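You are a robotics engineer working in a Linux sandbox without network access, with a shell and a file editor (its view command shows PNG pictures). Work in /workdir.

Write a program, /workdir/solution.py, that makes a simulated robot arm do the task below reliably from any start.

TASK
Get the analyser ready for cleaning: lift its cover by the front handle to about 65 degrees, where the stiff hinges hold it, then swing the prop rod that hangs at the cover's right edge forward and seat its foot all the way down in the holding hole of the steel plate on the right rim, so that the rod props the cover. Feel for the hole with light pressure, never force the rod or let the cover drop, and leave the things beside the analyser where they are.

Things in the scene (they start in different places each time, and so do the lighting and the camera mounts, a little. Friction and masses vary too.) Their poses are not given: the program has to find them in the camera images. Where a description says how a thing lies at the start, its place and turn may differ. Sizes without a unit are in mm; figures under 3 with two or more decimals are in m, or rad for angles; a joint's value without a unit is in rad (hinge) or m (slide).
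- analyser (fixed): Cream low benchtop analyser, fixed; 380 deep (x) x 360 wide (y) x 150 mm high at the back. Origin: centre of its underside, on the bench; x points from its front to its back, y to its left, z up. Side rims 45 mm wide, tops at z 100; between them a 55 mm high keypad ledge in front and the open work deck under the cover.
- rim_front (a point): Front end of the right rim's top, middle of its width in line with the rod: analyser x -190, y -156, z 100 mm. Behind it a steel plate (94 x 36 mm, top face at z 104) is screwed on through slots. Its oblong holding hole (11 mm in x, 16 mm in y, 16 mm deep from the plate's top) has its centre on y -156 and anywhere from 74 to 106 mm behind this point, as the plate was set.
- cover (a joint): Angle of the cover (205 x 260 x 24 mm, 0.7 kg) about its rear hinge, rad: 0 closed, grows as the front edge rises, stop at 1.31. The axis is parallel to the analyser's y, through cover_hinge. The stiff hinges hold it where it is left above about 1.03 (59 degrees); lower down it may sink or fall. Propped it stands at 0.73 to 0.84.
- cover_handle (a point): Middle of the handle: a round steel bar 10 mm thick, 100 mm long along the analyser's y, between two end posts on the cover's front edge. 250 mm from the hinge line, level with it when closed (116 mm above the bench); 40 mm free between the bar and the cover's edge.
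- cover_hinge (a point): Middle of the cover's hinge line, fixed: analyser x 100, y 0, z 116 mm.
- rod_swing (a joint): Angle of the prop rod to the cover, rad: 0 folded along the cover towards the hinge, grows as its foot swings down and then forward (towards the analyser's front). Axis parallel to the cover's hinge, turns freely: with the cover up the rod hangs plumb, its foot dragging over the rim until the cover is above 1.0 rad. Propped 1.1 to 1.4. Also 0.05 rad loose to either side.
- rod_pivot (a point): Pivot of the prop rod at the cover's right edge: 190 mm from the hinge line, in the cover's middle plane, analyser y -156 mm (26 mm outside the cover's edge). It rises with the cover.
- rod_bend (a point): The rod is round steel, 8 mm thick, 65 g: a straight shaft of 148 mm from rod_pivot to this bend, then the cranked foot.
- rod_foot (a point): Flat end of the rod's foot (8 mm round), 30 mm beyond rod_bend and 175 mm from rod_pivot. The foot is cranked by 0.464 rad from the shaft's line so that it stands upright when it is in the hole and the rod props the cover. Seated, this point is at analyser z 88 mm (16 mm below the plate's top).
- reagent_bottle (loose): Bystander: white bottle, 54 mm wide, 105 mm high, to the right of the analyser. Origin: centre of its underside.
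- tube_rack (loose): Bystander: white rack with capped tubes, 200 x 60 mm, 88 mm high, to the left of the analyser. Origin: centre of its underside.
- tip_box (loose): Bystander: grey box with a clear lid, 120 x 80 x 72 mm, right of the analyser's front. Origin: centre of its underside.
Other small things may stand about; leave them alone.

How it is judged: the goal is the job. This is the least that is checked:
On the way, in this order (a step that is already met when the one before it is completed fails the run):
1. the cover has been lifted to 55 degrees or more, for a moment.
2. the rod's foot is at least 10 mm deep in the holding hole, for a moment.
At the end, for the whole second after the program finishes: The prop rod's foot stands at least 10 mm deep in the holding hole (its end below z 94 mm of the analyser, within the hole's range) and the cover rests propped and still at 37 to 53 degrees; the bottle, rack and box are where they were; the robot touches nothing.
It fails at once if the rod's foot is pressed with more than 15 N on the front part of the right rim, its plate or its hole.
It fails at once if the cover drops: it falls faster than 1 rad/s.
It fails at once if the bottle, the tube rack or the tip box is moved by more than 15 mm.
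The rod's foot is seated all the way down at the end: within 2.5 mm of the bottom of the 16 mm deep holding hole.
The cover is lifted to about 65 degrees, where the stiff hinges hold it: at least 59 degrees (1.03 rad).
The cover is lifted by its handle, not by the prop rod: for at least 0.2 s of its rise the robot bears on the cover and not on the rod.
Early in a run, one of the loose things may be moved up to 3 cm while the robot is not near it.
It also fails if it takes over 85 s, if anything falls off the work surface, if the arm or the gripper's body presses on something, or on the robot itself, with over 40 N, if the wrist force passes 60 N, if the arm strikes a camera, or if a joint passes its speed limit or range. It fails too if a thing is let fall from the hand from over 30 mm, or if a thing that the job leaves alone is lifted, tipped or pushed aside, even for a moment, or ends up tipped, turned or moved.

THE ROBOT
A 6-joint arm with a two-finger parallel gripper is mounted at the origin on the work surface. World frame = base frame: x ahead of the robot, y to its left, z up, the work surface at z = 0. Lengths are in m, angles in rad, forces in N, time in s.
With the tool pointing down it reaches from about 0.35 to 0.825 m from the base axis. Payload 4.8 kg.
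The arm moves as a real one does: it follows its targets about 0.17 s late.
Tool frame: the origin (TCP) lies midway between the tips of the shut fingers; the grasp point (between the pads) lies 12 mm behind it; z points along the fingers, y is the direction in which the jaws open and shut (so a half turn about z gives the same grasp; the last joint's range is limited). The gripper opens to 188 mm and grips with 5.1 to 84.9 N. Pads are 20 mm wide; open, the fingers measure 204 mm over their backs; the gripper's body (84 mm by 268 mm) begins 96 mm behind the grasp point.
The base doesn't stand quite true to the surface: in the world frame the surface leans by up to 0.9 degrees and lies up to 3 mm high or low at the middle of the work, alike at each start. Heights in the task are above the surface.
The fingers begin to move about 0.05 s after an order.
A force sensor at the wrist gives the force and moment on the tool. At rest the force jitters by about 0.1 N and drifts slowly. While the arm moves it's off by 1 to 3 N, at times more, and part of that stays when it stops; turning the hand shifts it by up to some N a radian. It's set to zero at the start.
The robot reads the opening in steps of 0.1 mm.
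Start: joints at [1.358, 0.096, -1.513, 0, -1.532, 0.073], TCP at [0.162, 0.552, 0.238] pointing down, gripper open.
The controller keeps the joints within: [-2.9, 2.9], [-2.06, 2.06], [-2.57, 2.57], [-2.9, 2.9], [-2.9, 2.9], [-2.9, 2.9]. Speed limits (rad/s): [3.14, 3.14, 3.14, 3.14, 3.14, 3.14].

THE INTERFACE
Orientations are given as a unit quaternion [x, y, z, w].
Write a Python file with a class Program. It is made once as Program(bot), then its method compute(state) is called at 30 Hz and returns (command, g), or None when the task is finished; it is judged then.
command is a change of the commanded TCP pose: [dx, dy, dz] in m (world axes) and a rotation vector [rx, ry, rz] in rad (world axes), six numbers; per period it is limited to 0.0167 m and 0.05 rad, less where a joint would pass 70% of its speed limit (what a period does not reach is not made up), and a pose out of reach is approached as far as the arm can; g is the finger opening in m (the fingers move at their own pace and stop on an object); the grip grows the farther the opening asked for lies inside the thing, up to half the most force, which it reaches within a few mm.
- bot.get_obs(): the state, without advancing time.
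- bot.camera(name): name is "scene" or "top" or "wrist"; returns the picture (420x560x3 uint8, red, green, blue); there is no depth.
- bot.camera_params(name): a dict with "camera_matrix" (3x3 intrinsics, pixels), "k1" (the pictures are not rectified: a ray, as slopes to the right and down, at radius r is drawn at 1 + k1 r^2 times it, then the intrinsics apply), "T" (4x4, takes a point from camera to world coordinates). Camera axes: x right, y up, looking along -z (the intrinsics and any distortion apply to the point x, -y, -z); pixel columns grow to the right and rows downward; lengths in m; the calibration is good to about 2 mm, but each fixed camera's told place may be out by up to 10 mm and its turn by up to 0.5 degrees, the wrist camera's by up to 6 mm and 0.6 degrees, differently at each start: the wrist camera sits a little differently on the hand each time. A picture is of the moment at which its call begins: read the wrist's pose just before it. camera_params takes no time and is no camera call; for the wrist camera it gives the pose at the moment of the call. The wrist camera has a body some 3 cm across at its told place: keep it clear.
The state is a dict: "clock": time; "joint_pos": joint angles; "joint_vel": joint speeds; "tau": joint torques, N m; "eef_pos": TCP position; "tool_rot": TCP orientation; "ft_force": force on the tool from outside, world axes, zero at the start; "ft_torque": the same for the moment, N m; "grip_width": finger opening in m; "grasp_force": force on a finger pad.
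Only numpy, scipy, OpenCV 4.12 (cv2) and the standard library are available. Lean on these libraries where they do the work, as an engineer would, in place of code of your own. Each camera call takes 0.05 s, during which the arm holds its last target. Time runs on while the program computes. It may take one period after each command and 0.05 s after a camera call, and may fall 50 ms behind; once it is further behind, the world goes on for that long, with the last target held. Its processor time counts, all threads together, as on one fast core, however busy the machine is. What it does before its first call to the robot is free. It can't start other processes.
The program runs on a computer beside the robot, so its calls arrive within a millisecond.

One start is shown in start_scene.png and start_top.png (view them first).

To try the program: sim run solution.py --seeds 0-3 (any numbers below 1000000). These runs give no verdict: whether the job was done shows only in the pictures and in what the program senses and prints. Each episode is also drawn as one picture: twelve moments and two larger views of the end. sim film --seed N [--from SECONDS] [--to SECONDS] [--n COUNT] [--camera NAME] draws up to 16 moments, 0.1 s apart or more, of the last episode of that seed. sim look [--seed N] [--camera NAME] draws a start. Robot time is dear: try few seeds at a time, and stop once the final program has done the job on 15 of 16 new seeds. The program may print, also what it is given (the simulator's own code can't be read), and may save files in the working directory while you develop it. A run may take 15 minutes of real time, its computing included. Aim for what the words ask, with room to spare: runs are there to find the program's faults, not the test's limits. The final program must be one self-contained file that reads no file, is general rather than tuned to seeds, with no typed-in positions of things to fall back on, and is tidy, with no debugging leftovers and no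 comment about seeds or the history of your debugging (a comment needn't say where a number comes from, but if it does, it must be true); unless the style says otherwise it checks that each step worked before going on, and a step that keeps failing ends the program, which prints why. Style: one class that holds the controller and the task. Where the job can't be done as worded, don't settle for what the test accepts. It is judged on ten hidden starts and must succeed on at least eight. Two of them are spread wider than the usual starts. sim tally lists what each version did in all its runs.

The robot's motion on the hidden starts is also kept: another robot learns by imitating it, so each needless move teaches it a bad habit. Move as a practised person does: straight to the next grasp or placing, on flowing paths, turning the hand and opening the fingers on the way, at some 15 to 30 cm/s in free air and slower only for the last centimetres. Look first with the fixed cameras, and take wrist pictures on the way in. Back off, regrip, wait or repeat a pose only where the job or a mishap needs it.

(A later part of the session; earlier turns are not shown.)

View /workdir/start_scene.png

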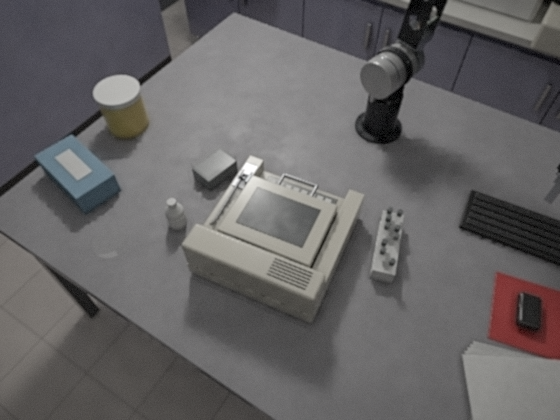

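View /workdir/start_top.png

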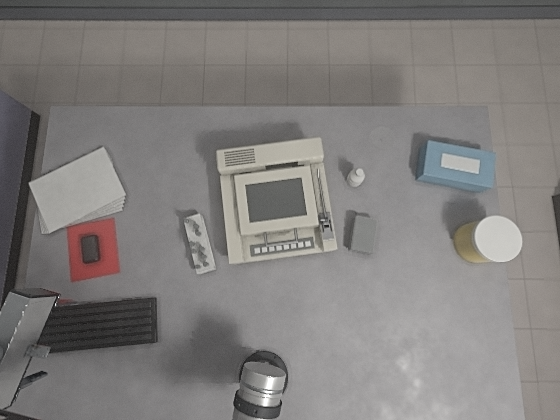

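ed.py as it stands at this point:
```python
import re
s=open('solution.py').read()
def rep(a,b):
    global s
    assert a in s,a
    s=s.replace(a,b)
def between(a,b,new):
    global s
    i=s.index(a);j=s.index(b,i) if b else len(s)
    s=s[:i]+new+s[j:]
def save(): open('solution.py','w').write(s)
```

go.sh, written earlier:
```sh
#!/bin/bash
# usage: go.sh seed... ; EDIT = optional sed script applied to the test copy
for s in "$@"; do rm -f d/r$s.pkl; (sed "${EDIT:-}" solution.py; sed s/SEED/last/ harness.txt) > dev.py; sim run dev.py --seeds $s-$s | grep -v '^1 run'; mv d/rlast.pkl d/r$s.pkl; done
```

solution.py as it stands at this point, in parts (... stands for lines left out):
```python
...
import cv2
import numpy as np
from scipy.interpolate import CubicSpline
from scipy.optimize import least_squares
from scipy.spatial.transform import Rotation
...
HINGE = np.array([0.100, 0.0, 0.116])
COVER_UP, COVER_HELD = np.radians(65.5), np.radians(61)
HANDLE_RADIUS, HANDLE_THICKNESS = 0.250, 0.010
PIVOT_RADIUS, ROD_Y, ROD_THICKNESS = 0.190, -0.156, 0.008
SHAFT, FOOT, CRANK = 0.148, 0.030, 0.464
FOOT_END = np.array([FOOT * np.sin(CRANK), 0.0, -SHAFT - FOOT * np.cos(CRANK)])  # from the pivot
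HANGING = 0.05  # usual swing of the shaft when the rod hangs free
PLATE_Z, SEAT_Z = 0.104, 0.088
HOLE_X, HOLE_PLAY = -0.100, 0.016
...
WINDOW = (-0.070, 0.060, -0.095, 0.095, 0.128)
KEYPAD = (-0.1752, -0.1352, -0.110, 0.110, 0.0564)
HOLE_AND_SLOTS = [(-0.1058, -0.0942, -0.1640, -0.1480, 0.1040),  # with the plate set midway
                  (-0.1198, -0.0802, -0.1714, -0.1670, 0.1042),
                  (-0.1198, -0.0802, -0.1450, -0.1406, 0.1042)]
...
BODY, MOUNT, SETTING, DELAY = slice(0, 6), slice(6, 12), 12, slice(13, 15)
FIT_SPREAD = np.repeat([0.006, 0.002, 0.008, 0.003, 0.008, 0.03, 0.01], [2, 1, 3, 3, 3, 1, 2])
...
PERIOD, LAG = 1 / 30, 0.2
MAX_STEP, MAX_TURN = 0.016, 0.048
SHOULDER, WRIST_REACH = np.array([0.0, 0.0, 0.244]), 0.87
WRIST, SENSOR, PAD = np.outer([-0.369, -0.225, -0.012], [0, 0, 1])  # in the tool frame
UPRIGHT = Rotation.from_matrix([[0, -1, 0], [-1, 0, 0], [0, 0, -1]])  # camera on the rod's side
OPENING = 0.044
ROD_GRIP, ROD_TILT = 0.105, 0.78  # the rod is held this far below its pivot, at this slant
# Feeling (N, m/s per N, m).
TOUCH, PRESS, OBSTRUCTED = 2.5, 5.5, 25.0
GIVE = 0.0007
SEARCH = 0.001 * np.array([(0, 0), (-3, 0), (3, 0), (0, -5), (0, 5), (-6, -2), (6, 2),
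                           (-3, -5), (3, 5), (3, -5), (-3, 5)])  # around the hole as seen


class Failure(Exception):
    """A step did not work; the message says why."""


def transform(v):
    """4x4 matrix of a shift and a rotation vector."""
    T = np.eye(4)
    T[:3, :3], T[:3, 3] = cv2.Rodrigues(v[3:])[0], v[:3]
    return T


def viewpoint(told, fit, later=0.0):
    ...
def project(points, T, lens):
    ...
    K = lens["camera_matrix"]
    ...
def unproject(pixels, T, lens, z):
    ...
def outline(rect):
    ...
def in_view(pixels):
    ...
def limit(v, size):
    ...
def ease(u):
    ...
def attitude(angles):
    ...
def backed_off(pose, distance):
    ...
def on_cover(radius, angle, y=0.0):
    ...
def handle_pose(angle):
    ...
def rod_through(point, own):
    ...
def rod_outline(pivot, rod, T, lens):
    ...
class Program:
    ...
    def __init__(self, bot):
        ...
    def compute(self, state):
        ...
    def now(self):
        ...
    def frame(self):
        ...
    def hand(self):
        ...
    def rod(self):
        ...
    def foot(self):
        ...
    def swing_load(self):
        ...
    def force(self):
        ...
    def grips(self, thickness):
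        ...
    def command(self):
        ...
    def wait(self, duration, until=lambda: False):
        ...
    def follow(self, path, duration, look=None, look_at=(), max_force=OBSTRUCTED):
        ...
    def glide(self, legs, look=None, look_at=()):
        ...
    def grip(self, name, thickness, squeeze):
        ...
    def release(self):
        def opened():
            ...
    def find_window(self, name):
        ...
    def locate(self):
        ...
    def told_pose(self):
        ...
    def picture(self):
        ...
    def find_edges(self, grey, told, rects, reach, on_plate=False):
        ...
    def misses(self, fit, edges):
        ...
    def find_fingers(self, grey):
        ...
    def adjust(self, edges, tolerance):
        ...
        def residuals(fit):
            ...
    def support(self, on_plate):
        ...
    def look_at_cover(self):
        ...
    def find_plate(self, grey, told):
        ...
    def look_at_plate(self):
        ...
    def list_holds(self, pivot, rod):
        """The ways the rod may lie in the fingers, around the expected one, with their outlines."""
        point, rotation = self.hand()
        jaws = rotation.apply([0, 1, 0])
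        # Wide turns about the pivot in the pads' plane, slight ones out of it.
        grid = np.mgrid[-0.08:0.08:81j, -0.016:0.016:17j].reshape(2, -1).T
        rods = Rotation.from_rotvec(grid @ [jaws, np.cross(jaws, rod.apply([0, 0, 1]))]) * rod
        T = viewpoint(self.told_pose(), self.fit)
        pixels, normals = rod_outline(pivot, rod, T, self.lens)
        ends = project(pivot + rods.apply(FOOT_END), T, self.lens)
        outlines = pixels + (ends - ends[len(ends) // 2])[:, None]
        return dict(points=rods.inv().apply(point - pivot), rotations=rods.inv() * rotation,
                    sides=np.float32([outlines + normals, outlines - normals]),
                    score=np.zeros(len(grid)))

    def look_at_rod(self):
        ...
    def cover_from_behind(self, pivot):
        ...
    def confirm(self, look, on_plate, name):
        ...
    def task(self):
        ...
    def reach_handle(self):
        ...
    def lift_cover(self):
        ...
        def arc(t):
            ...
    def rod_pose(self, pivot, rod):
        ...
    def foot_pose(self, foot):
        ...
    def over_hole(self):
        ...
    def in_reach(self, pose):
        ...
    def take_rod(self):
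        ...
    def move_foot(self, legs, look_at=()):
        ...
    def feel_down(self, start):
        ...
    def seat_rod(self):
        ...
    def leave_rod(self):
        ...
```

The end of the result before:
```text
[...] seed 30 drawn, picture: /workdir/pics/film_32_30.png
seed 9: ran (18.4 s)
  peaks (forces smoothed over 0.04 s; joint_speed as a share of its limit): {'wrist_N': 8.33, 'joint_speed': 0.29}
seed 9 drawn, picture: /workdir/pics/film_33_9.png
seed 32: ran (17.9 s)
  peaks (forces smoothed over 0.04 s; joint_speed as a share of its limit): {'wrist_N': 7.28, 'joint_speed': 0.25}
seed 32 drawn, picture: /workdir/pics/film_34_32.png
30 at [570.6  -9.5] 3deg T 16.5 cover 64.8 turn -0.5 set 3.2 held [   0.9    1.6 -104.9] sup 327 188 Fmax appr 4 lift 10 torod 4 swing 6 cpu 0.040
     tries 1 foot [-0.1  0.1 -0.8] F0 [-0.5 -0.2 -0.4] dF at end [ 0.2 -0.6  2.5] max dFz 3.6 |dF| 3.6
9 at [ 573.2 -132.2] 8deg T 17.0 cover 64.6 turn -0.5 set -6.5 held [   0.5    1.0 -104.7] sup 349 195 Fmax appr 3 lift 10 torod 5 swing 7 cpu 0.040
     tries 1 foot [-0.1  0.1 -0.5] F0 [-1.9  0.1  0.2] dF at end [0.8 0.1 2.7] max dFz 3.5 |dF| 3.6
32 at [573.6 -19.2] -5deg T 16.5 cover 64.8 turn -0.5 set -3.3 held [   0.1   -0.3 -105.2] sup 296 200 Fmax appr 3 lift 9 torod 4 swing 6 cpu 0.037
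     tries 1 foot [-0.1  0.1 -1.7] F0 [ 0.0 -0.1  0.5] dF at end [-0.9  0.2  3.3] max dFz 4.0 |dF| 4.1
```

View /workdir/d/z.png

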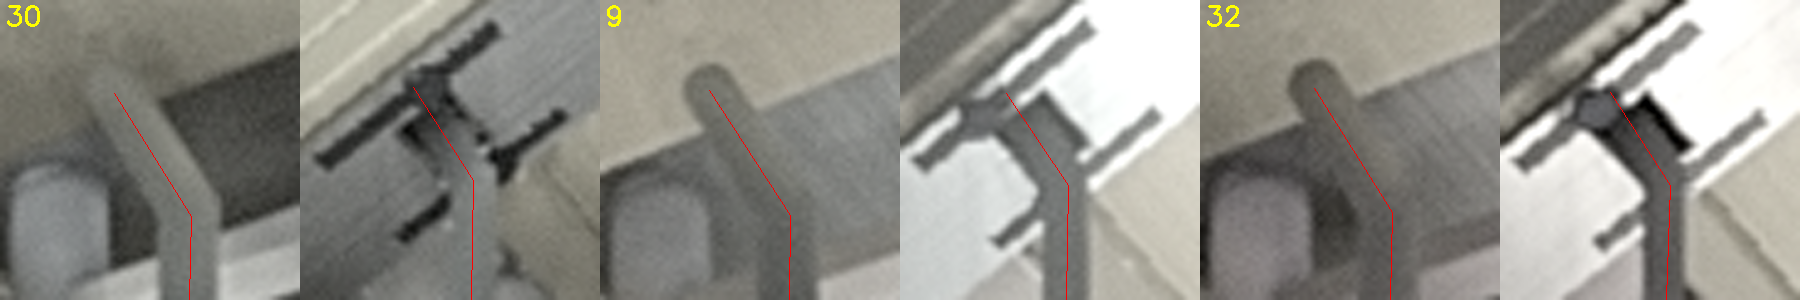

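```bash
cd /workdir; sed -n '1,50p;140,240p;470,640p' solution.py; awk 'length>104' solution.py; sim film --seed 32 --from 4 --to 17.5 --n 16 --camera scene
```

View /workdir/pics/film_34_32.png

```text
"""Lift the analyser's cover by its handle and prop it with its rod.

The fixed cameras place the analyser roughly. Wrist pictures taken on the way refine its pose, the
wrist camera's mount and the setting of the steel plate in one fit. The rod is seated by feel.

Moves are planned in the analyser's frame. A pose is the grasp point and three angles from the
upright hand: swing (about y, with the rod), turn (about z) and tilt (about x).
"""
import cv2
import numpy as np
from scipy.interpolate import CubicSpline
from scipy.optimize import least_squares
from scipy.spatial.transform import Rotation

# The analyser, in its own frame (m, rad).
HINGE = np.array([0.100, 0.0, 0.116])
COVER_UP, COVER_HELD = np.radians(65.5), np.radians(61)
HANDLE_RADIUS, HANDLE_THICKNESS = 0.250, 0.010
PIVOT_RADIUS, ROD_Y, ROD_THICKNESS = 0.190, -0.156, 0.008
SHAFT, FOOT, CRANK = 0.148, 0.030, 0.464
FOOT_END = np.array([FOOT * np.sin(CRANK), 0.0, -SHAFT - FOOT * np.cos(CRANK)])  # from the pivot
HANGING = 0.05  # usual swing of the shaft when the rod hangs free
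PLATE_Z, SEAT_Z = 0.104, 0.088
HOLE_X, HOLE_PLAY = -0.100, 0.016

# Dark rectangles that serve as landmarks: x from, x to, y from, y to, z.
WINDOW = (-0.070, 0.060, -0.095, 0.095, 0.128)
KEYPAD = (-0.1752, -0.1352, -0.110, 0.110, 0.0564)
HOLE_AND_SLOTS = [(-0.1058, -0.0942, -0.1640, -0.1480, 0.1040),  # with the plate set midway
                  (-0.1198, -0.0802, -0.1714, -0.1670, 0.1042),
                  (-0.1198, -0.0802, -0.1450, -0.1406, 0.1042)]

# The fit holds corrections to the analyser's pose, the camera's mount and the plate's setting,
# and the time by which a picture trails the moving camera: at its middle row, and from top to bottom.
BODY, MOUNT, SETTING, DELAY = slice(0, 6), slice(6, 12), 12, slice(13, 15)
FIT_SPREAD = np.repeat([0.006, 0.002, 0.008, 0.003, 0.008, 0.03, 0.01], [2, 1, 3, 3, 3, 1, 2])

# The arm and the hand.
PERIOD, LAG = 1 / 30, 0.2
MAX_STEP, MAX_TURN = 0.016, 0.048
SHOULDER, WRIST_REACH = np.array([0.0, 0.0, 0.244]), 0.87
WRIST, SENSOR, PAD = np.outer([-0.369, -0.225, -0.012], [0, 0, 1])  # in the tool frame
UPRIGHT = Rotation.from_matrix([[0, -1, 0], [-1, 0, 0], [0, 0, -1]])  # camera on the rod's side
OPENING = 0.044
ROD_GRIP, ROD_TILT = 0.105, 0.78  # the rod is held this far below its pivot, at this slant

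# Feeling (N, m/s per N, m).
TOUCH, PRESS, OBSTRUCTED = 2.5, 5.5, 25.0
GIVE = 0.0007
SEARCH = 0.001 * np.array([(0, 0), (-3, 0), (3, 0), (0, -5), (0, 5), (-6, -2), (6, 2),
    pivot = on_cover(PIVOT_RADIUS, cover, ROD_Y)
    swing = np.arctan2(pivot[0] - point[0], pivot[2] - point[2]) + np.arctan2(ahead, below)
    return pivot, Rotation.from_euler("YX", [swing, lean])


def rod_outline(pivot, rod, T, lens):
    """Pixels and normals on the silhouette of the rod's lower shaft and foot."""
    joints = pivot + rod.apply([[0, 0, 0.02 - SHAFT], [0, 0, -SHAFT], FOOT_END])
    shaft, bend, end = project(joints, T, lens)
    radius = lens["camera_matrix"][0, 0] * ROD_THICKNESS / 2 / np.linalg.norm(joints[1] - T[:3, 3])
    centres, angles = [], []
    for a, b, count in ((shaft, bend, 4), (bend, end, 12)):
        heading = np.arctan2(*(b - a)[::-1])
        for side in (-np.pi / 2, np.pi / 2):
            centres += list(np.linspace(a, b, count))
            angles += [heading + side] * count
    centres += [end] * 7
    angles += list(heading + np.linspace(-1.2, 1.2, 7))
    normals = np.c_[np.cos(angles), np.sin(angles)]
    return centres + radius * normals, normals


class Program:
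    """The task is a generator that yields one pose per control period."""

    def __init__(self, bot):
        self.bot = bot
        self.state = bot.get_obs()
        self.lens = bot.camera_params("wrist")
        self.earlier = (self.now(), self.lens["T"])  # time and camera pose of the last period
        # The commanded pose starts pointing straight down; the real wrist is a little off it.
        actual = Rotation.from_quat(self.state["tool_rot"])
        self.rotation = Rotation.align_vectors([0, 0, -1], actual.apply([0, 0, 1]))[0] * actual
        self.position = self.state["eef_pos"] + actual.apply(WRIST) - self.rotation.apply(WRIST)
        self.mount = np.linalg.solve(transform(np.r_[self.state["eef_pos"], actual.as_rotvec()]),
                                     self.lens["T"])  # the camera's told pose on the tool
        self.opening = OPENING
        self.pose = None
        self.rough = np.eye(4)  # the analyser's pose according to the fixed cameras
        self.fit = np.zeros(len(FIT_SPREAD))
        self.aim = np.zeros(6)  # follows fit[BODY] smoothly, so that a new picture causes no jerk
        self.edges = []
        self.finger_score = 0.0
        self.tcp_pixel = None
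        self.plate_found = False
        self.cover = 0.0
        self.hold_point = np.array([0.0, 0.0, -ROD_GRIP])  # the hand relative to the rod's pivot
        self.hold_rotation = UPRIGHT
        self.holds = None
        self.steps = self.task()

    def compute(self, state):
        self.state = state
        try:
            self.pose = next(self.steps)
        except StopIteration:
            return None
        except Failure as failure:
            print("Stopped:", failure)
            return None
        self.earlier = (self.now(), self.bot.camera_params("wrist")["T"])
        return self.command(), self.opening

    # Sensing

    def now(self):
        return self.state["clock"]

    def frame(self):
        return self.rough @ transform(self.fit[BODY])

    def hand(self):
        """Measured grasp point and tool orientation."""
        frame = self.frame()
        rotation = Rotation.from_quat(self.state["tool_rot"])
        point = (self.state["eef_pos"] + rotation.apply(PAD) - frame[:3, 3]) @ frame[:3, :3]
        return point, Rotation.from_matrix(frame[:3, :3].T) * rotation

    def rod(self):
        """Pivot and orientation of the held rod."""
        point, rotation = self.hand()
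        rod = rotation * self.hold_rotation.inv()
        return point - rod.apply(self.hold_point), rod

    def foot(self):
        pivot, rod = self.rod()
        return pivot + rod.apply(FOOT_END)

    def swing_load(self):
        """Force that swings the foot forward, from the moment about the pivot: the cover adds none."""
        point, rotation = self.hand()
        lever = point + rotation.apply(SENSOR - PAD) - self.rod()[0]
        moment = self.state["ft_torque"] @ self.frame()[:3, :3] + np.cross(lever, self.force())
        return moment[1] / np.linalg.norm(FOOT_END)

    def force(self):
        return self.state["ft_force"] @ self.frame()[:3, :3]

    def grips(self, thickness):
        return self.state["grasp_force"] > 5 and abs(self.state["grip_width"] - thickness) < 0.003

        grey, _ = self.picture()
        outer, inner = (cv2.remap(grey, side, None, cv2.INTER_LINEAR) for side in self.holds["sides"])
        self.holds["score"] += np.sqrt(abs(outer - inner)).mean(1)
        best = self.holds["score"].argmax()
        self.hold_point, self.hold_rotation = self.holds["points"][best], self.holds["rotations"][best]

    def cover_from_behind(self, pivot):
        """The part of the scene camera's picture that shows the window of the propped cover."""
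        lens = self.bot.camera_params("scene")
        centre = self.frame()[:3] @ np.r_[(HINGE + pivot) / 2 * [1, 0, 1], 1]
        pixel = project(centre[None], lens["T"], lens)[0]
        return cv2.getRectSubPix(self.bot.camera("scene"), (71, 71), tuple(pixel))

    def confirm(self, look, on_plate, name):
        """Take a last picture, and more only if too few edges support the fit."""
        for _ in range(3):
            look()
            if self.support(on_plate) >= 40:
                return
        raise Failure(f"the wrist camera does not make out the {name}")

    # The task

    def task(self):
        self.locate()
        point, rotation = self.hand()
        turn = (rotation * UPRIGHT.inv()).as_euler("ZYX")[0] % (2 * np.pi)
        self.pose = np.r_[point, 0, turn, 0]
        yield from self.reach_handle()
        yield from self.lift_cover()
        yield from self.take_rod()
        yield from self.seat_rod()
        yield from self.leave_rod()

    def reach_handle(self):
        grasp = handle_pose(0)
        # The hand is still turning in the first pictures, which shows up the camera's mount.
        over = grasp + [-0.01, 0.05, 0.13, 0, 0.6, 0]
        near = grasp + [0, 0, 0.05, 0, 0.04, 0]
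        travel = max(np.linalg.norm(over[:3] - self.pose[:3]) / 0.21, self.pose[4] - over[4])
        yield from self.glide([(travel, over), (0.85, near), (0.9, grasp)],
                              self.look_at_cover, (1.65, 1.2, 0.7))
        self.confirm(self.look_at_cover, False, "cover")

    def lift_cover(self):
        """Grip the handle and carry it along its arc, giving way to forces across the arc."""
        duration, rest, give = 2.3, self.force(), np.zeros(3)
        yield from self.grip("handle", HANDLE_THICKNESS, 0.001)

        def arc(t):
            angle = COVER_UP * ease(min(t / duration, 1))
            tangent = np.array([np.sin(angle), 0, np.cos(angle)])
            load = self.force() - rest
            give[:] = limit(give + GIVE * PERIOD * (load - tangent * (load @ tangent)), 0.008)
            return handle_pose(angle) + np.r_[give, 0, 0, 0]

        yield from self.follow(arc, duration + LAG, max_force=35)
        self.cover = np.arccos((HINGE[0] - self.hand()[0][0]) / HANDLE_RADIUS)
        if not (self.grips(HANDLE_THICKNESS) and self.cover > COVER_HELD):
            raise Failure("the cover did not come up to where its hinges hold it")
        yield from self.release()

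    def rod_pose(self, pivot, rod):
        angles = (rod * self.hold_rotation * UPRIGHT.inv()).as_euler("YZX")
        return np.r_[pivot + rod.apply(self.hold_point), angles]

    def foot_pose(self, foot):
        return self.rod_pose(*rod_through(foot, FOOT_END))

    def over_hole(self):
        return np.array([HOLE_X + self.fit[SETTING], ROD_Y, PLATE_Z + 0.006])

    def in_reach(self, pose):
        wrist = pose[:3] + attitude(pose[3:]).apply(WRIST - PAD)
        return np.linalg.norm(self.frame()[:3] @ np.r_[wrist, 1] - SHOULDER) < WRIST_REACH

    def take_rod(self):
        """Go round the cover's corner to the hanging rod, more from the front if it is far away."""
        pivot, hanging = on_cover(PIVOT_RADIUS, self.cover, ROD_Y), Rotation.from_euler("y", HANGING)
        for turn in np.linspace(-0.5, -1.2, 8):
            self.hold_rotation = attitude([0, turn, ROD_TILT])
            grasp = self.rod_pose(pivot, hanging)
            beside = np.r_[grasp[:3] + [-0.03, -0.025, 0.14], grasp[3:] * [0, 0.8, 0.65]]
            if all(map(self.in_reach, (beside, grasp, self.foot_pose(self.over_hole())))):
                break
        off_handle = self.pose + [-0.003, -0.035, 0.032, 0, 0.15 * turn, 0.08]
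        yield from self.glide([(0.55, off_handle), (0.5 - 0.5 * turn, beside),
                               (0.65, backed_off(grasp, 0.045)), (0.8, grasp)],
                              self.look_at_plate, (1.8, 1.25, 0.7))
        self.confirm(self.look_at_plate, True, "holding hole")
        yield from self.grip("rod", ROD_THICKNESS, 0.0013)
        # The jaws have drawn the shaft into their middle plane.
        point, rotation = self.hand()
        shaft, jaws = grasp[:3] - pivot, rotation.apply([0, 1, 0])
        drawn = shaft + jaws * ((point - grasp[:3]) @ jaws)
        self.holds = self.list_holds(pivot, Rotation.align_vectors(drawn, shaft)[0] * hanging)
        self.look_at_rod()

    def move_foot(self, legs, look_at=()):
        """One smooth move of the foot's end; the rod swings and the cover follows as they must."""
        times = np.cumsum([0] + [duration for duration, _ in legs])
        path = CubicSpline(times, [self.foot()] + [point for _, point in legs], bc_type="clamped")
        yield from self.follow(lambda t: self.foot_pose(path(t)), times[-1],
                               self.look_at_rod, look_at, max_force=14)

    def feel_down(self, start):
        """Lower the foot until it bears lightly on something, and return its height there."""
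        target, rest, swing_rest, swing = start.copy(), self.force()[2], self.swing_load(), 0.0
        while target[2] > SEAT_Z - 0.010:
            height, load = self.foot()[2], self.force()[2] - rest
            swing += 0.5 * (self.swing_load() - swing_rest - swing)
            if height > PLATE_Z - 0.004:
                touching = load > PRESS or swing > (0.8 if load > TOUCH else 2.5)
            else:  # rubbing on the hole's walls is not yet its bottom
                touching = load > (TOUCH if height < SEAT_Z + 0.0005 else PRESS)
            if touching:
                target[2] = max(target[2], height - 0.0007)
                yield self.foot_pose(target)
                return height
            if height > PLATE_Z + 0.002:  # in the air, all that is felt is drift and the cover's load
                rest += 0.2 * load
                swing_rest += 0.1 * swing
            else:
                rest += 0.06 * load * (load < 1)
                target[0] -= 3 * GIVE * PERIOD * (swing - np.clip(swing, -0.5, 0.5))
            target[2] -= PERIOD * np.interp(target[2] - SEAT_Z, [0.000, 0.003, 0.009, 0.012],
                                            [0.006, 0.014, 0.014, 0.007])
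            yield self.foot_pose(target)
        raise Failure("the foot meets nothing: the rod must have slipped in the fingers")

    def seat_rod(self):
        """Swing the foot over the hole and lower it; if it lands on the plate, feel around."""
        for attempt, offset in enumerate(SEARCH):
            spot = self.over_hole() + np.r_[offset, 0]
            if attempt == 0:
                yield from self.move_foot([(1.5, spot)], look_at=(0.75, 0.3))
            else:
                yield from self.move_foot([(0.5, np.r_[self.foot()[:2], spot[2]]), (0.4, spot)])
            if not self.grips(ROD_THICKNESS):
                raise Failure("the rod slipped out of the fingers")
            height = yield from self.feel_down(spot)
            if height < SEAT_Z + 0.003:
                return
        raise Failure("the foot does not go into the hole; holding on so that the cover cannot drop")

    def leave_rod(self):
        pivot, _ = self.rod()
        self.opening = OPENING
        yield self.pose
        before = self.cover_from_behind(pivot)
        yield from self.release()
        yield from self.glide([(0.8, backed_off(self.pose, 0.08))])
        if cv2.matchTemplate(self.cover_from_behind(pivot), before, cv2.TM_CCOEFF_NORMED).max() < 0.8:
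            raise Failure("the cover moved when the rod was let go")
    return np.linalg.solve(transform(fit[BODY]), T @ transform(later * velocity) @ transform(fit[MOUNT]))
picture: /workdir/pics/part_0_32.png
```

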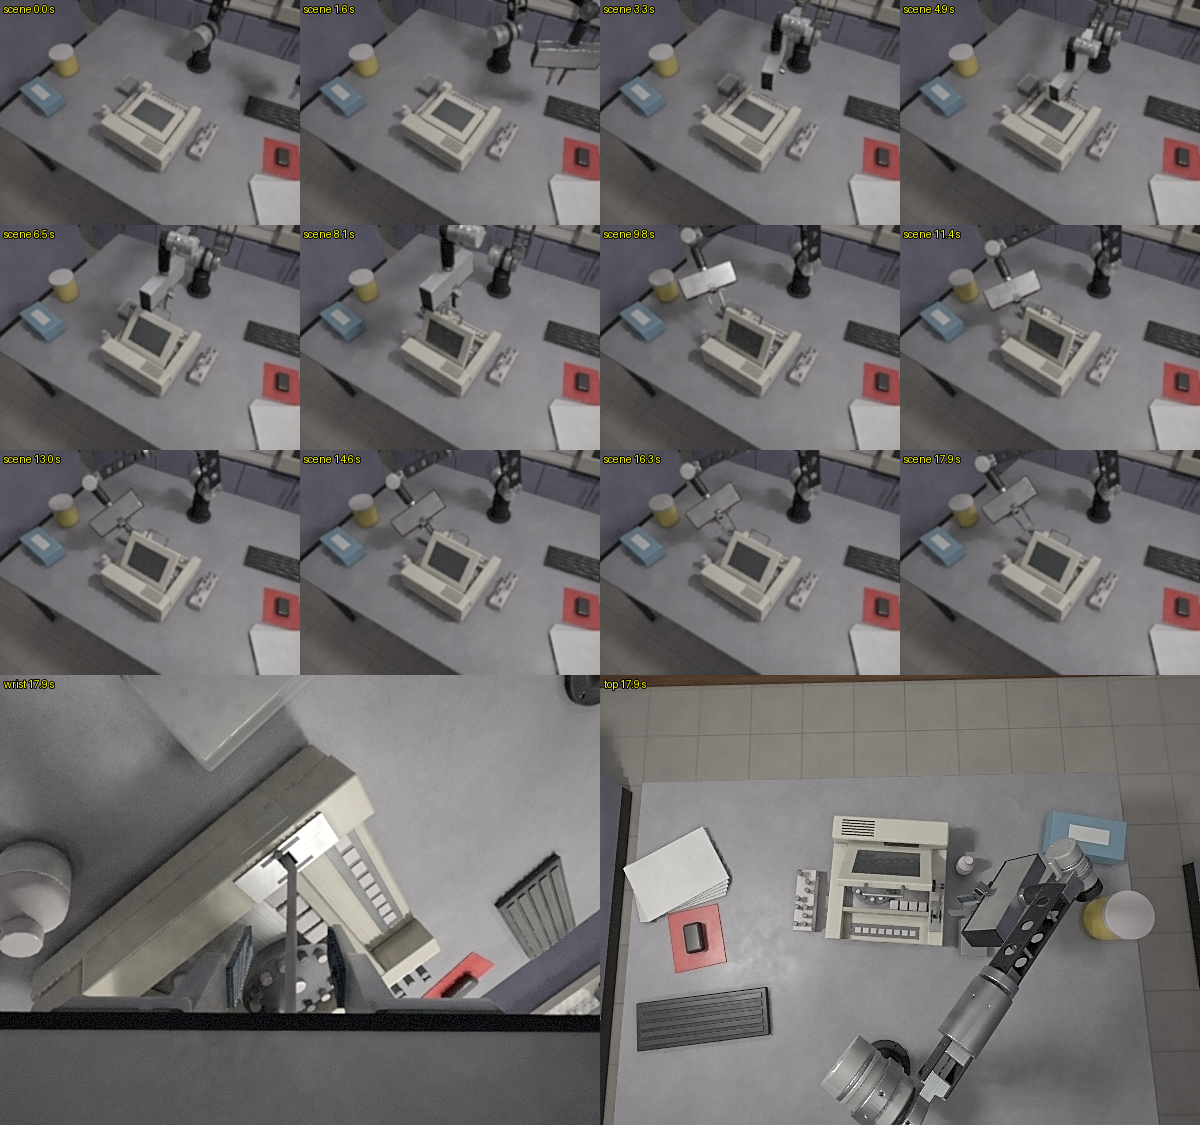

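```bash
cd /workdir; python3 - <<'E'
from ed import *
between('class Failure','def transform','')
rep('Failure','RuntimeError')
rep('"""The task is a generator that yields one pose per control period."""','"""The task is a generator that yields one pose per period; a failed step raises RuntimeError."""')
rep('''    return np.linalg.solve(transform(fit[BODY]), T @ transform(later * velocity) @ transform(fit[MOUNT]))''','''    camera = T @ transform(later * velocity) @ transform(fit[MOUNT])
    return np.linalg.solve(transform(fit[BODY]), camera)''')
rep('/ 0.21, self.pose[4] - over[4])','/ SPEED,\n                     (self.pose[4] - over[4]) / TURN_RATE)')
rep('MAX_STEP, MAX_TURN = 0.016, 0.048','MAX_STEP, MAX_TURN = 0.016, 0.048  # per period\nSPEED, TURN_RATE = 0.21, 1.0  # on average, in free air')
rep('''        return dict(points=rods''','''        return dict(points=rods''')
rep('''            else:
                rest += 0.06''','''            else:  # still follow slow drift, and give way to the hole's walls
                rest += 0.06''')
rep('''            target[2] -= PERIOD''','''            # Slowest where the foot may meet the plate or the hole's bottom.
            target[2] -= PERIOD''')
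rep('''    def leave_rod(self):
''','''    def leave_rod(self):
        """Let go, draw back, and check that the cover has stayed where the rod props it."""
''')
save()
E
EDIT="s/np.array(\[HOLE_X + self.fit\[SETTING\], ROD_Y,/np.array([HOLE_X + self.fit[SETTING]+.002, ROD_Y-.0085,/" ./go.sh 33; python3 sm.py 33; sim run solution.py --seeds 100-105 | grep -v drawn
```

```text
seed 33: ran (36.33 s)
  peaks (forces smoothed over 0.04 s; joint_speed as a share of its limit): {'wrist_N': 10.42, 'joint_speed': 0.24}
  printed:
    Stopped: the foot does not go into the hole; holding on so that the cover cannot drop
seed 33 drawn, picture: /workdir/pics/film_35_33.png
33 at [588.3 -46.6] -7deg T 35.0 cover 64.5 turn -0.5 set 9.2 held [   1.0    1.5 -105.2] sup 363 197 Fmax appr 3 lift 9 torod 5 swing 11 cpu 0.040
     tries 11 foot [-1.1 -3.4 15.8] F0 [ 0.4  0.1 -1.3] dF at end [ 0.3 -1.2  4.5] max dFz 6.3 |dF| 10.1
seed 100: ran (17.98 s)
  peaks (forces smoothed over 0.04 s; joint_speed as a share of its limit): {'wrist_N': 8.11, 'joint_speed': 0.24}
seed 101: ran (17.88 s)
  peaks (forces smoothed over 0.04 s; joint_speed as a share of its limit): {'wrist_N': 8.55, 'joint_speed': 0.26}
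seed 102: ran (17.95 s)
  peaks (forces smoothed over 0.04 s; joint_speed as a share of its limit): {'wrist_N': 8.65, 'joint_speed': 0.25}
seed 103: ran (18.15 s)
  peaks (forces smoothed over 0.04 s; joint_speed as a share of its limit): {'wrist_N': 8.8, 'joint_speed': 0.28}
seed 104: ran (17.65 s)
  peaks (forces smoothed over 0.04 s; joint_speed as a share of its limit): {'wrist_N': 9.37, 'joint_speed': 0.25}
seed 105: ran (17.28 s)
  peaks (forces smoothed over 0.04 s; joint_speed as a share of its limit): {'wrist_N': 9.12, 'joint_speed': 0.24}
6 run
```

```bash
cd /workdir; python3 - <<'E'
import pickle,numpy as np
from solution import *
np.set_printoptions(precision=1,suppress=True)
d=pickle.load(open('d/r33.pkl','rb'));L=d['log'];hx=-.1+d['fit'][12]
for a,b in zip(L,L[1:]):
    if 'feel' in b['ph'] and 'feel' not in a['ph']: f=b['F']
    if 'feel' in a['ph'] and 'feel' not in b['ph']: print((a['foot']-[hx,-.156,0])*1e3,f,a['F'],a['rod'][0][1]*1e3)
W=[p for p in d['pics'] if p[0]=='wrist'];o=[]
for w in (W[8],W[10],W[-1]):
    T=np.linalg.solve(d['rough']@transform(d['fit'][:6]),w[2]['T']@transform(d['fit'][6:12]))
    a,b=min(L,key=lambda l:abs(l['st']['clock']-w[1]['clock']))['rod'];u,n=rod_outline(a,Rotation.from_matrix(b),T,w[2])
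    if w is W[10]: u=u0
    u0=u;c=u.mean(0).round()
    im=cv2.resize(cv2.getRectSubPix(w[3],(75,75),tuple(c)),(600,600),interpolation=cv2.INTER_CUBIC)
    for p in u: cv2.circle(im,tuple(((p-c)*8+300).astype(int)),2,(255,0,0),-1)
    H=project(np.array([[hx+i*.0055,-.156+j*.008,.104] for i,j in((1,1),(1,-1),(-1,-1),(-1,1))]),T,w[2]);cv2.polylines(im,[((H-c)*8+300).astype(np.int32)],1,(0,255,0));o.append(im)
cv2.imwrite('d/z.png',np.hstack(o)[...,::-1])
E
```

View /workdir/d/z.png

```text
[  2.   -8.2 104. ] [ 0.4  0.1 -1.3] [1.2 0.1 2.4] -155.8494914975273
[ -0.8  -8.3 104. ] [-1.4  1.7 -4.5] [0.7 0.3 2.6] -155.84835576117703
[  5.2  -8.2 104. ] [-3.5  2.5 -5.4] [1.  0.3 2.1] -155.85101996631968
[  1.8 -12.9 104.1] [-1.   3.4 -4. ] [1.3 5.  1.6] -155.25527619961622
[  2.1  -3.5 103.9] [-1.8  4.4 -6.7] [ 0.9 -1.4  3. ] -156.28639858817743
[ -3.7  -9.9 104.1] [-0.7  0.3 -2.8] [0.2 1.1 2.2] -155.63924667404373
[  8.2  -6.6 104. ] [-2.5  1.5 -5.1] [ 0.9 -1.3  2.2] -156.1365454264812
[ -1.2 -12.8 104.1] [ 1.4  1.8 -1.7] [1.2 4.6 2.3] -155.22067888305673
[  5.1  -3.5 104. ] [-1.5  3.9 -6.7] [ 0.9 -1.3  3. ] -156.3335034738545
[  5.3 -12.6 104. ] [-0.4  0.  -0.9] [1.9 4.6 3. ] -155.1997336886064
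[ -1.1  -3.4 103.8] [ 0.8  2.  -1.9] [ 0.7 -1.2  3.1] -156.19851293914795
```

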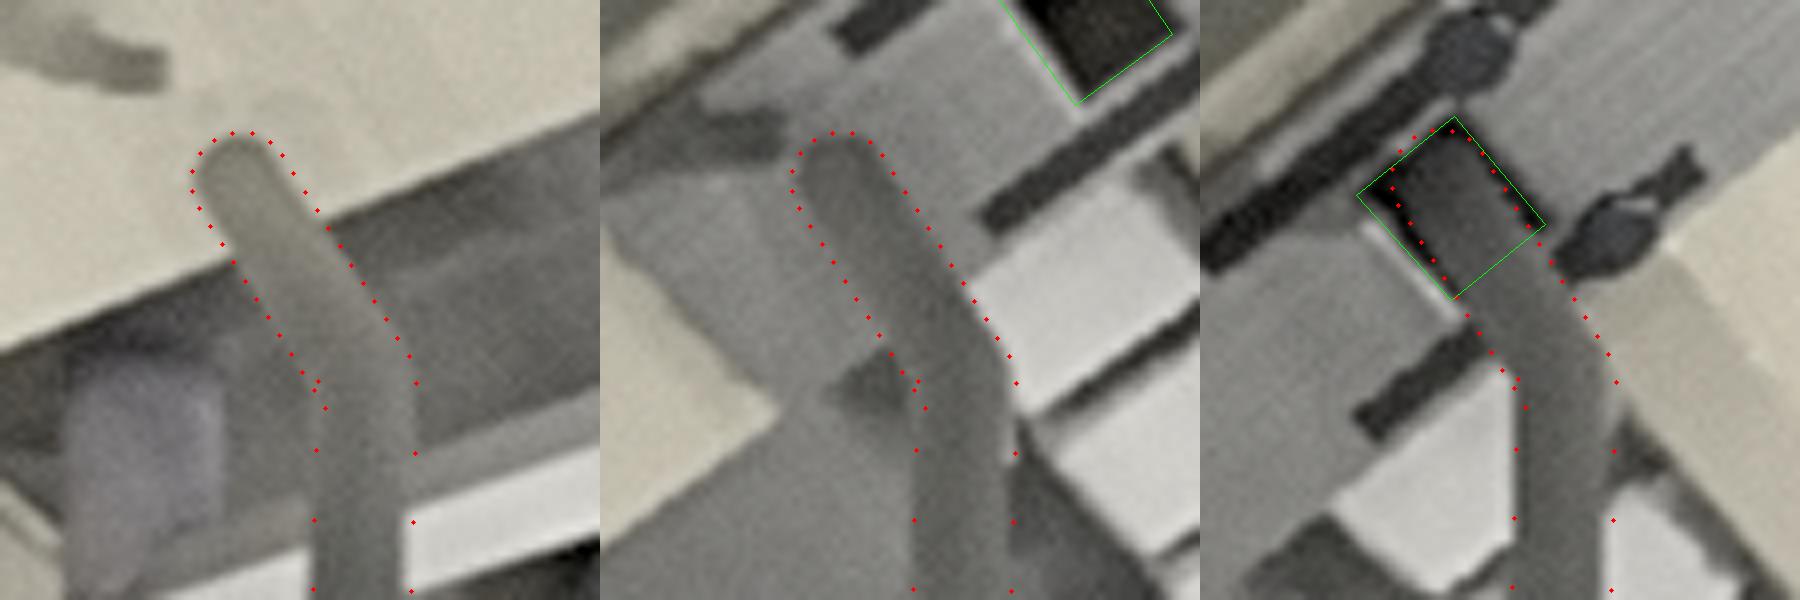

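```bash
cd /workdir; python3 - <<'E'
from ed import *
between('SEARCH = ','\n\n\n','''# Spots to try around the hole as seen, closer together than the foot's play in it (3 by 8 mm).
SEARCH = [0.002, 0.005] * np.array([(0, 0), (1, 0), (-1, 0), (0, 1), (0, -1), (2, 0), (-2, 0),
                                    (1, 1), (-1, -1), (1, -1), (-1, 1), (2, 1), (-2, -1),
                                    (3, 0), (-3, 0), (1, 1.6), (-1, -1.6)])''')
save()
E
grep -n -B4 -A4 '^SEARCH' solution.py
EDIT="s/np.array(\[HOLE_X + self.fit\[SETTING\], ROD_Y,/np.array([HOLE_X + self.fit[SETTING]+.003, ROD_Y,/" ./go.sh 33; python3 sm.py 33 && sim run solution.py --seeds 200-207 | grep -v drawn
```

```text
48-# Feeling (N, m/s per N, m).
49-TOUCH, PRESS, OBSTRUCTED = 2.5, 5.5, 25.0
50-GIVE = 0.0007
51-# Spots to try around the hole as seen, closer together than the foot's play in it (3 by 8 mm).
52:SEARCH = [0.002, 0.005] * np.array([(0, 0), (1, 0), (-1, 0), (0, 1), (0, -1), (2, 0), (-2, 0),
53-                                    (1, 1), (-1, -1), (1, -1), (-1, 1), (2, 1), (-2, -1),
54-                                    (3, 0), (-3, 0), (1, 1.6), (-1, -1.6)])
55-
56-
seed 33: ran (22.03 s)
  peaks (forces smoothed over 0.04 s; joint_speed as a share of its limit): {'wrist_N': 8.8, 'joint_speed': 0.24}
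seed 33 drawn, picture: /workdir/pics/film_42_33.png
33 at [588.3 -46.6] -7deg T 20.6 cover 64.5 turn -0.5 set 9.2 held [   1.0    1.5 -105.2] sup 363 197 Fmax appr 3 lift 9 torod 5 swing 7 cpu 0.042
     tries 3 foot [1.0 0.0 0.1] F0 [ 0.4 -0.6 -1.3] dF at end [-0.0 -0.2  3.1] max dFz 6.3 |dF| 6.4
seed 200: ran (17.75 s)
  peaks (forces smoothed over 0.04 s; joint_speed as a share of its limit): {'wrist_N': 8.05, 'joint_speed': 0.26}
seed 201: ran (17.45 s)
  peaks (forces smoothed over 0.04 s; joint_speed as a share of its limit): {'wrist_N': 8.95, 'joint_speed': 0.24}
seed 202: ran (17.95 s)
  peaks (forces smoothed over 0.04 s; joint_speed as a share of its limit): {'wrist_N': 8.85, 'joint_speed': 0.26}
seed 203: ran (17.98 s)
  peaks (forces smoothed over 0.04 s; joint_speed as a share of its limit): {'wrist_N': 8.12, 'joint_speed': 0.25}
seed 204: ran (17.35 s)
  peaks (forces smoothed over 0.04 s; joint_speed as a share of its limit): {'wrist_N': 10.74, 'joint_speed': 0.24}
seed 205: ran (17.75 s)
  peaks (forces smoothed over 0.04 s; joint_speed as a share of its limit): {'wrist_N': 9.46, 'joint_speed': 0.25}
seed 206: ran (17.85 s)
  peaks (forces smoothed over 0.04 s; joint_speed as a share of its limit): {'wrist_N': 8.92, 'joint_speed': 0.26}
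seed 207: ran (17.65 s)
  peaks (forces smoothed over 0.04 s; joint_speed as a share of its limit): {'wrist_N': 9.49, 'joint_speed': 0.26}
8 run
```

```bash
cd /workdir; sim run solution.py --seeds 208-215 | grep -v drawn; sim tally | tail -22; python3 - <<'E'
import cv2,glob,numpy as np
o=[]
for s in range(200,216):
    im=cv2.imread(glob.glob(f'pics/film_*_{s}.png')[0])[785:965,200:380];im=cv2.resize(im,(450,450),interpolation=cv2.INTER_CUBIC);cv2.putText(im,str(s),(5,25),0,.9,(0,255,255),2);o.append(im)
cv2.imwrite('d/z.png',np.vstack([np.hstack(o[i:i+4]) for i in range(0,16,4)]))
E
```

View /workdir/d/z.png

```text
seed 208: ran (17.65 s)
  peaks (forces smoothed over 0.04 s; joint_speed as a share of its limit): {'wrist_N': 8.31, 'joint_speed': 0.25}
seed 209: ran (17.78 s)
  peaks (forces smoothed over 0.04 s; joint_speed as a share of its limit): {'wrist_N': 8.74, 'joint_speed': 0.24}
seed 210: ran (17.88 s)
  peaks (forces smoothed over 0.04 s; joint_speed as a share of its limit): {'wrist_N': 8.65, 'joint_speed': 0.27}
seed 211: ran (17.85 s)
  peaks (forces smoothed over 0.04 s; joint_speed as a share of its limit): {'wrist_N': 9.66, 'joint_speed': 0.26}
seed 212: ran (17.68 s)
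  peaks (forces smoothed over 0.04 s; joint_speed as a share of its limit): {'wrist_N': 8.96, 'joint_speed': 0.23}
seed 213: ran (17.68 s)
  peaks (forces smoothed over 0.04 s; joint_speed as a share of its limit): {'wrist_N': 9.22, 'joint_speed': 0.24}
seed 214: ran (17.95 s)
  peaks (forces smoothed over 0.04 s; joint_speed as a share of its limit): {'wrist_N': 9.03, 'joint_speed': 0.27}
seed 215: ran (17.68 s)
  peaks (forces smoothed over 0.04 s; joint_speed as a share of its limit): {'wrist_N': 8.57, 'joint_speed': 0.27}
8 run
versions 1-4: 15 runs
version 5, dev.py: 4 runs, on seeds 1,4,9-10; peak wrist force 10 N, highest fall 0 mm, largest shift of a thing to be left alone 0 mm
version 6, dev.py: 3 runs, on seeds 1,9-10; peak wrist force 9 N, highest fall 0 mm, largest shift of a thing to be left alone 0 mm
version 7, dev.py: 1 runs, on seeds 20; peak wrist force 8 N, highest fall 0 mm, largest shift of a thing to be left alone 0 mm
version 8, dev.py: 1 runs, on seeds 21; peak wrist force 9 N, highest fall 0 mm, largest shift of a thing to be left alone 0 mm
version 9, dev.py: 1 runs, on seeds 22; peak wrist force 8 N, highest fall 0 mm, largest shift of a thing to be left alone 0 mm
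version 10, dev.py: 3 runs, on seeds 21,30-31; peak wrist force 2 N, highest fall 0 mm, largest shift of a thing to be left alone 0 mm
version 11, dev.py: 3 runs, on seeds 21,30-31; peak wrist force 48 N, highest fall 0 mm, largest shift of a thing to be left alone 0 mm
version 12, dev.py: 3 runs, on seeds 9,30,32; peak wrist force 8 N, highest fall 0 mm, largest shift of a thing to be left alone 0 mm
version 13, dev.py: 1 runs, on seeds 33; peak wrist force 10 N, highest fall 0 mm, largest shift of a thing to be left alone 0 mm
version 14, solution.py: 6 runs, on seeds 100-105; peak wrist force 9 N, highest fall 0 mm, largest shift of a thing to be left alone 0 mm
version 15, dev.py: 1 runs, on seeds 33; peak wrist force 9 N, highest fall 0 mm, largest shift of a thing to be left alone 0 mm
version 16, solution.py as it stands: 16 runs, on seeds 200-215; peak wrist force 11 N, highest fall 0 mm, largest shift of a thing to be left alone 0 mm
```

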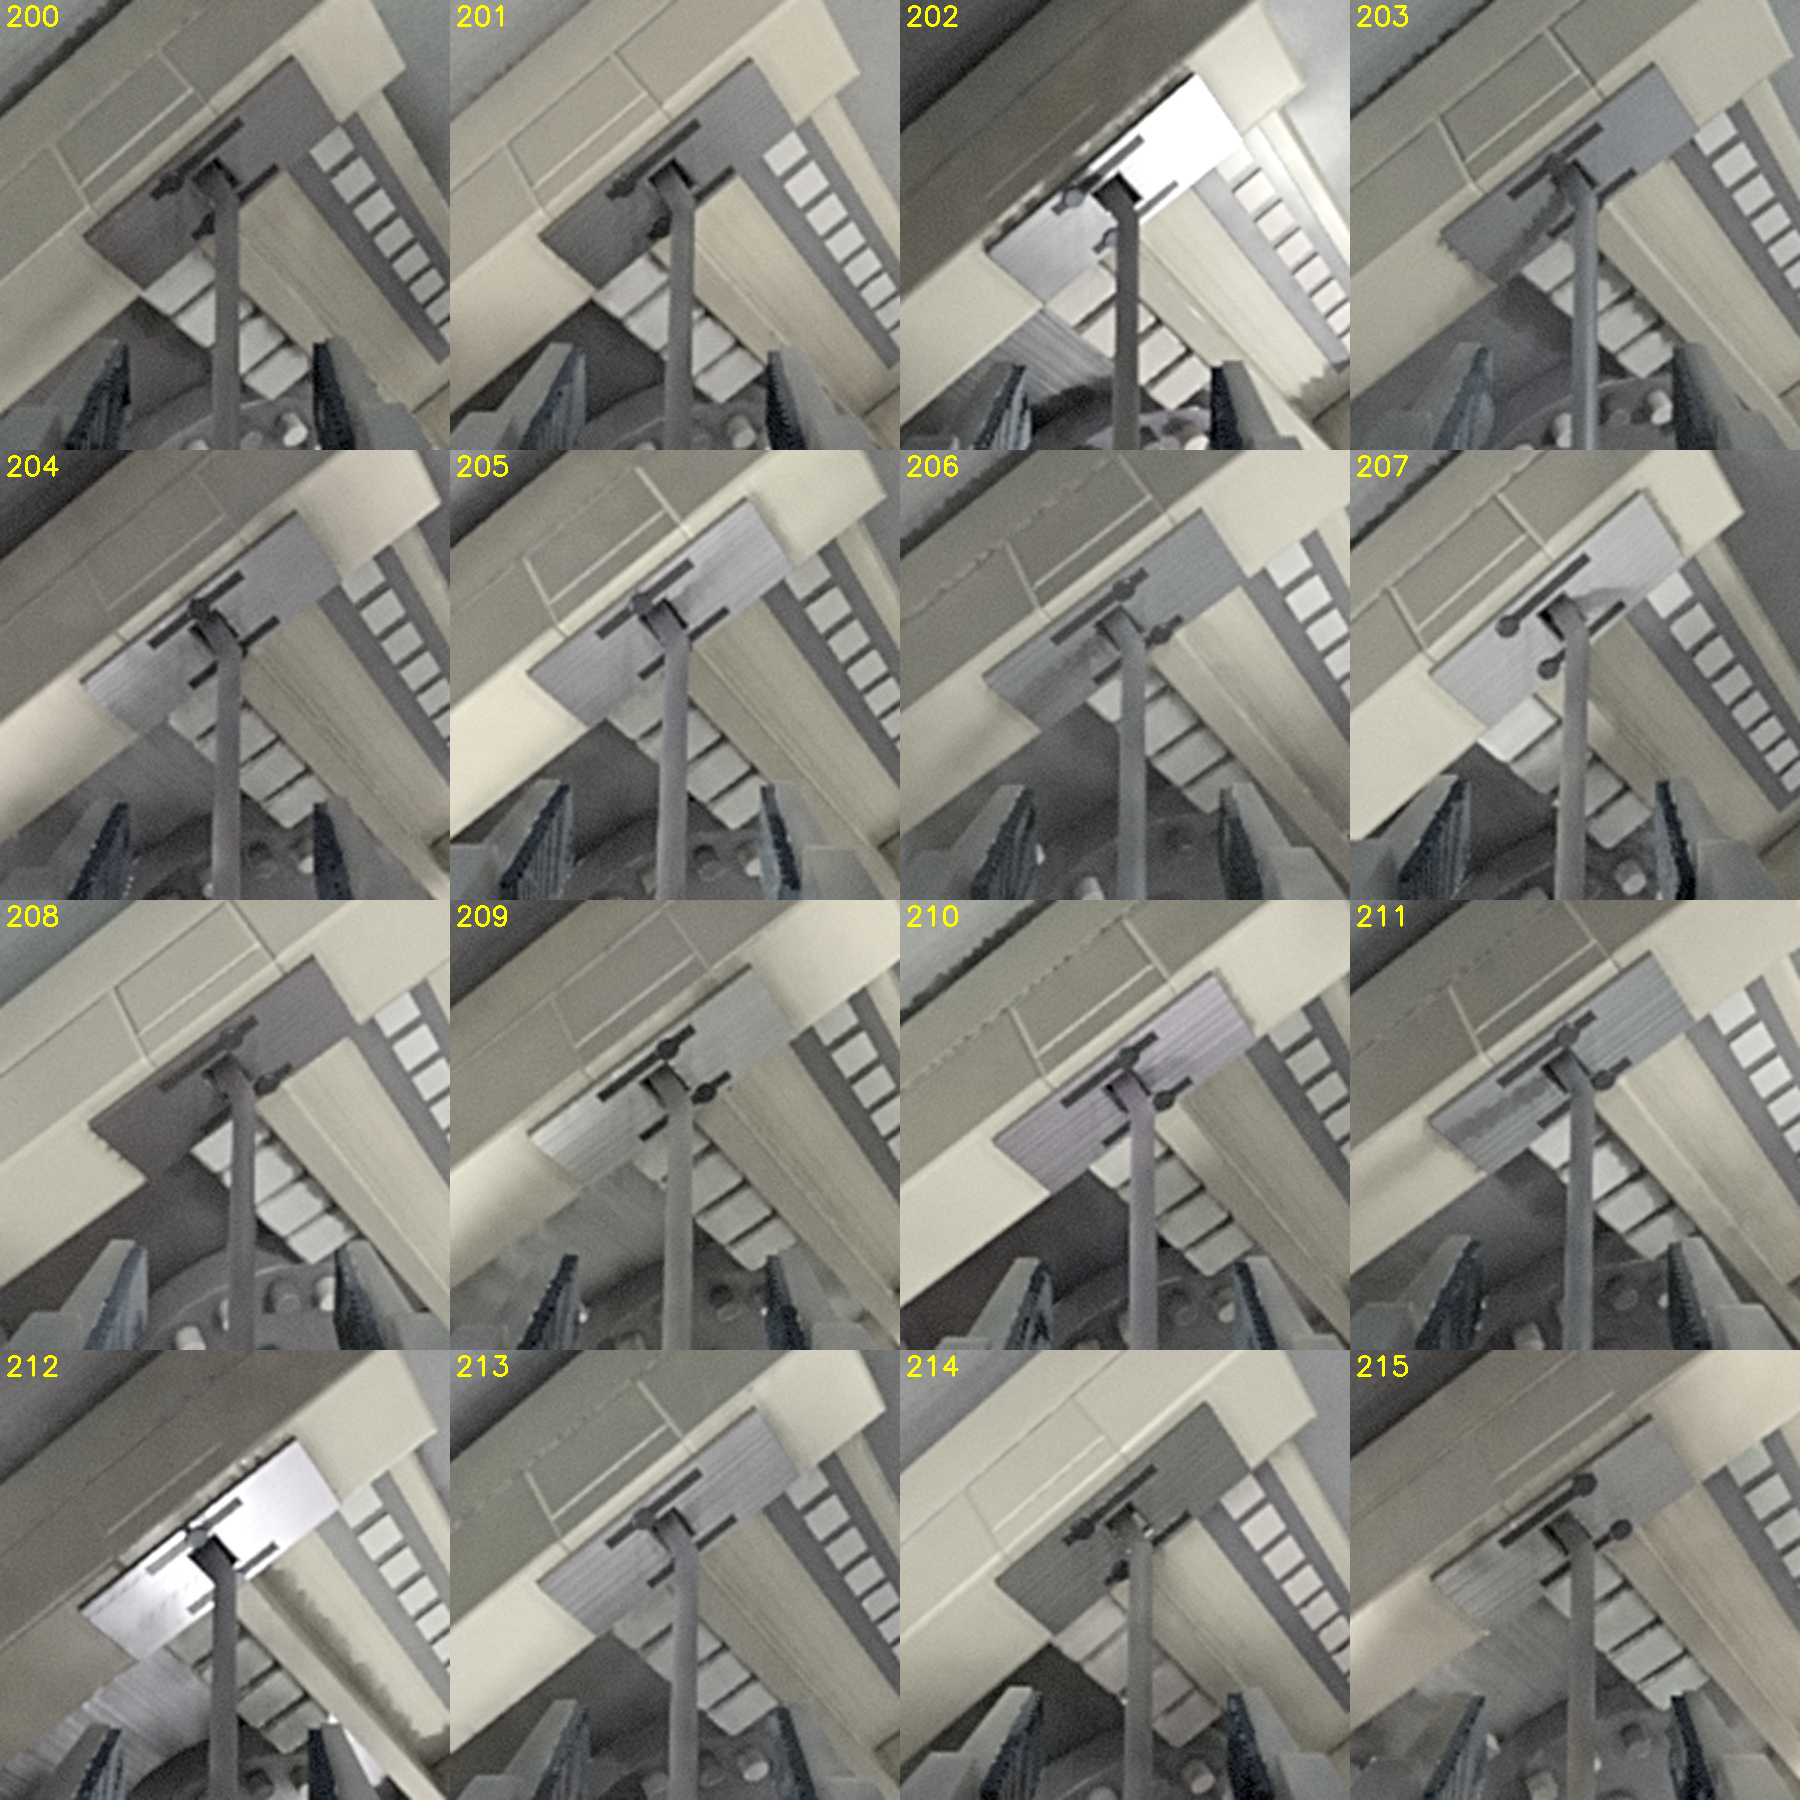

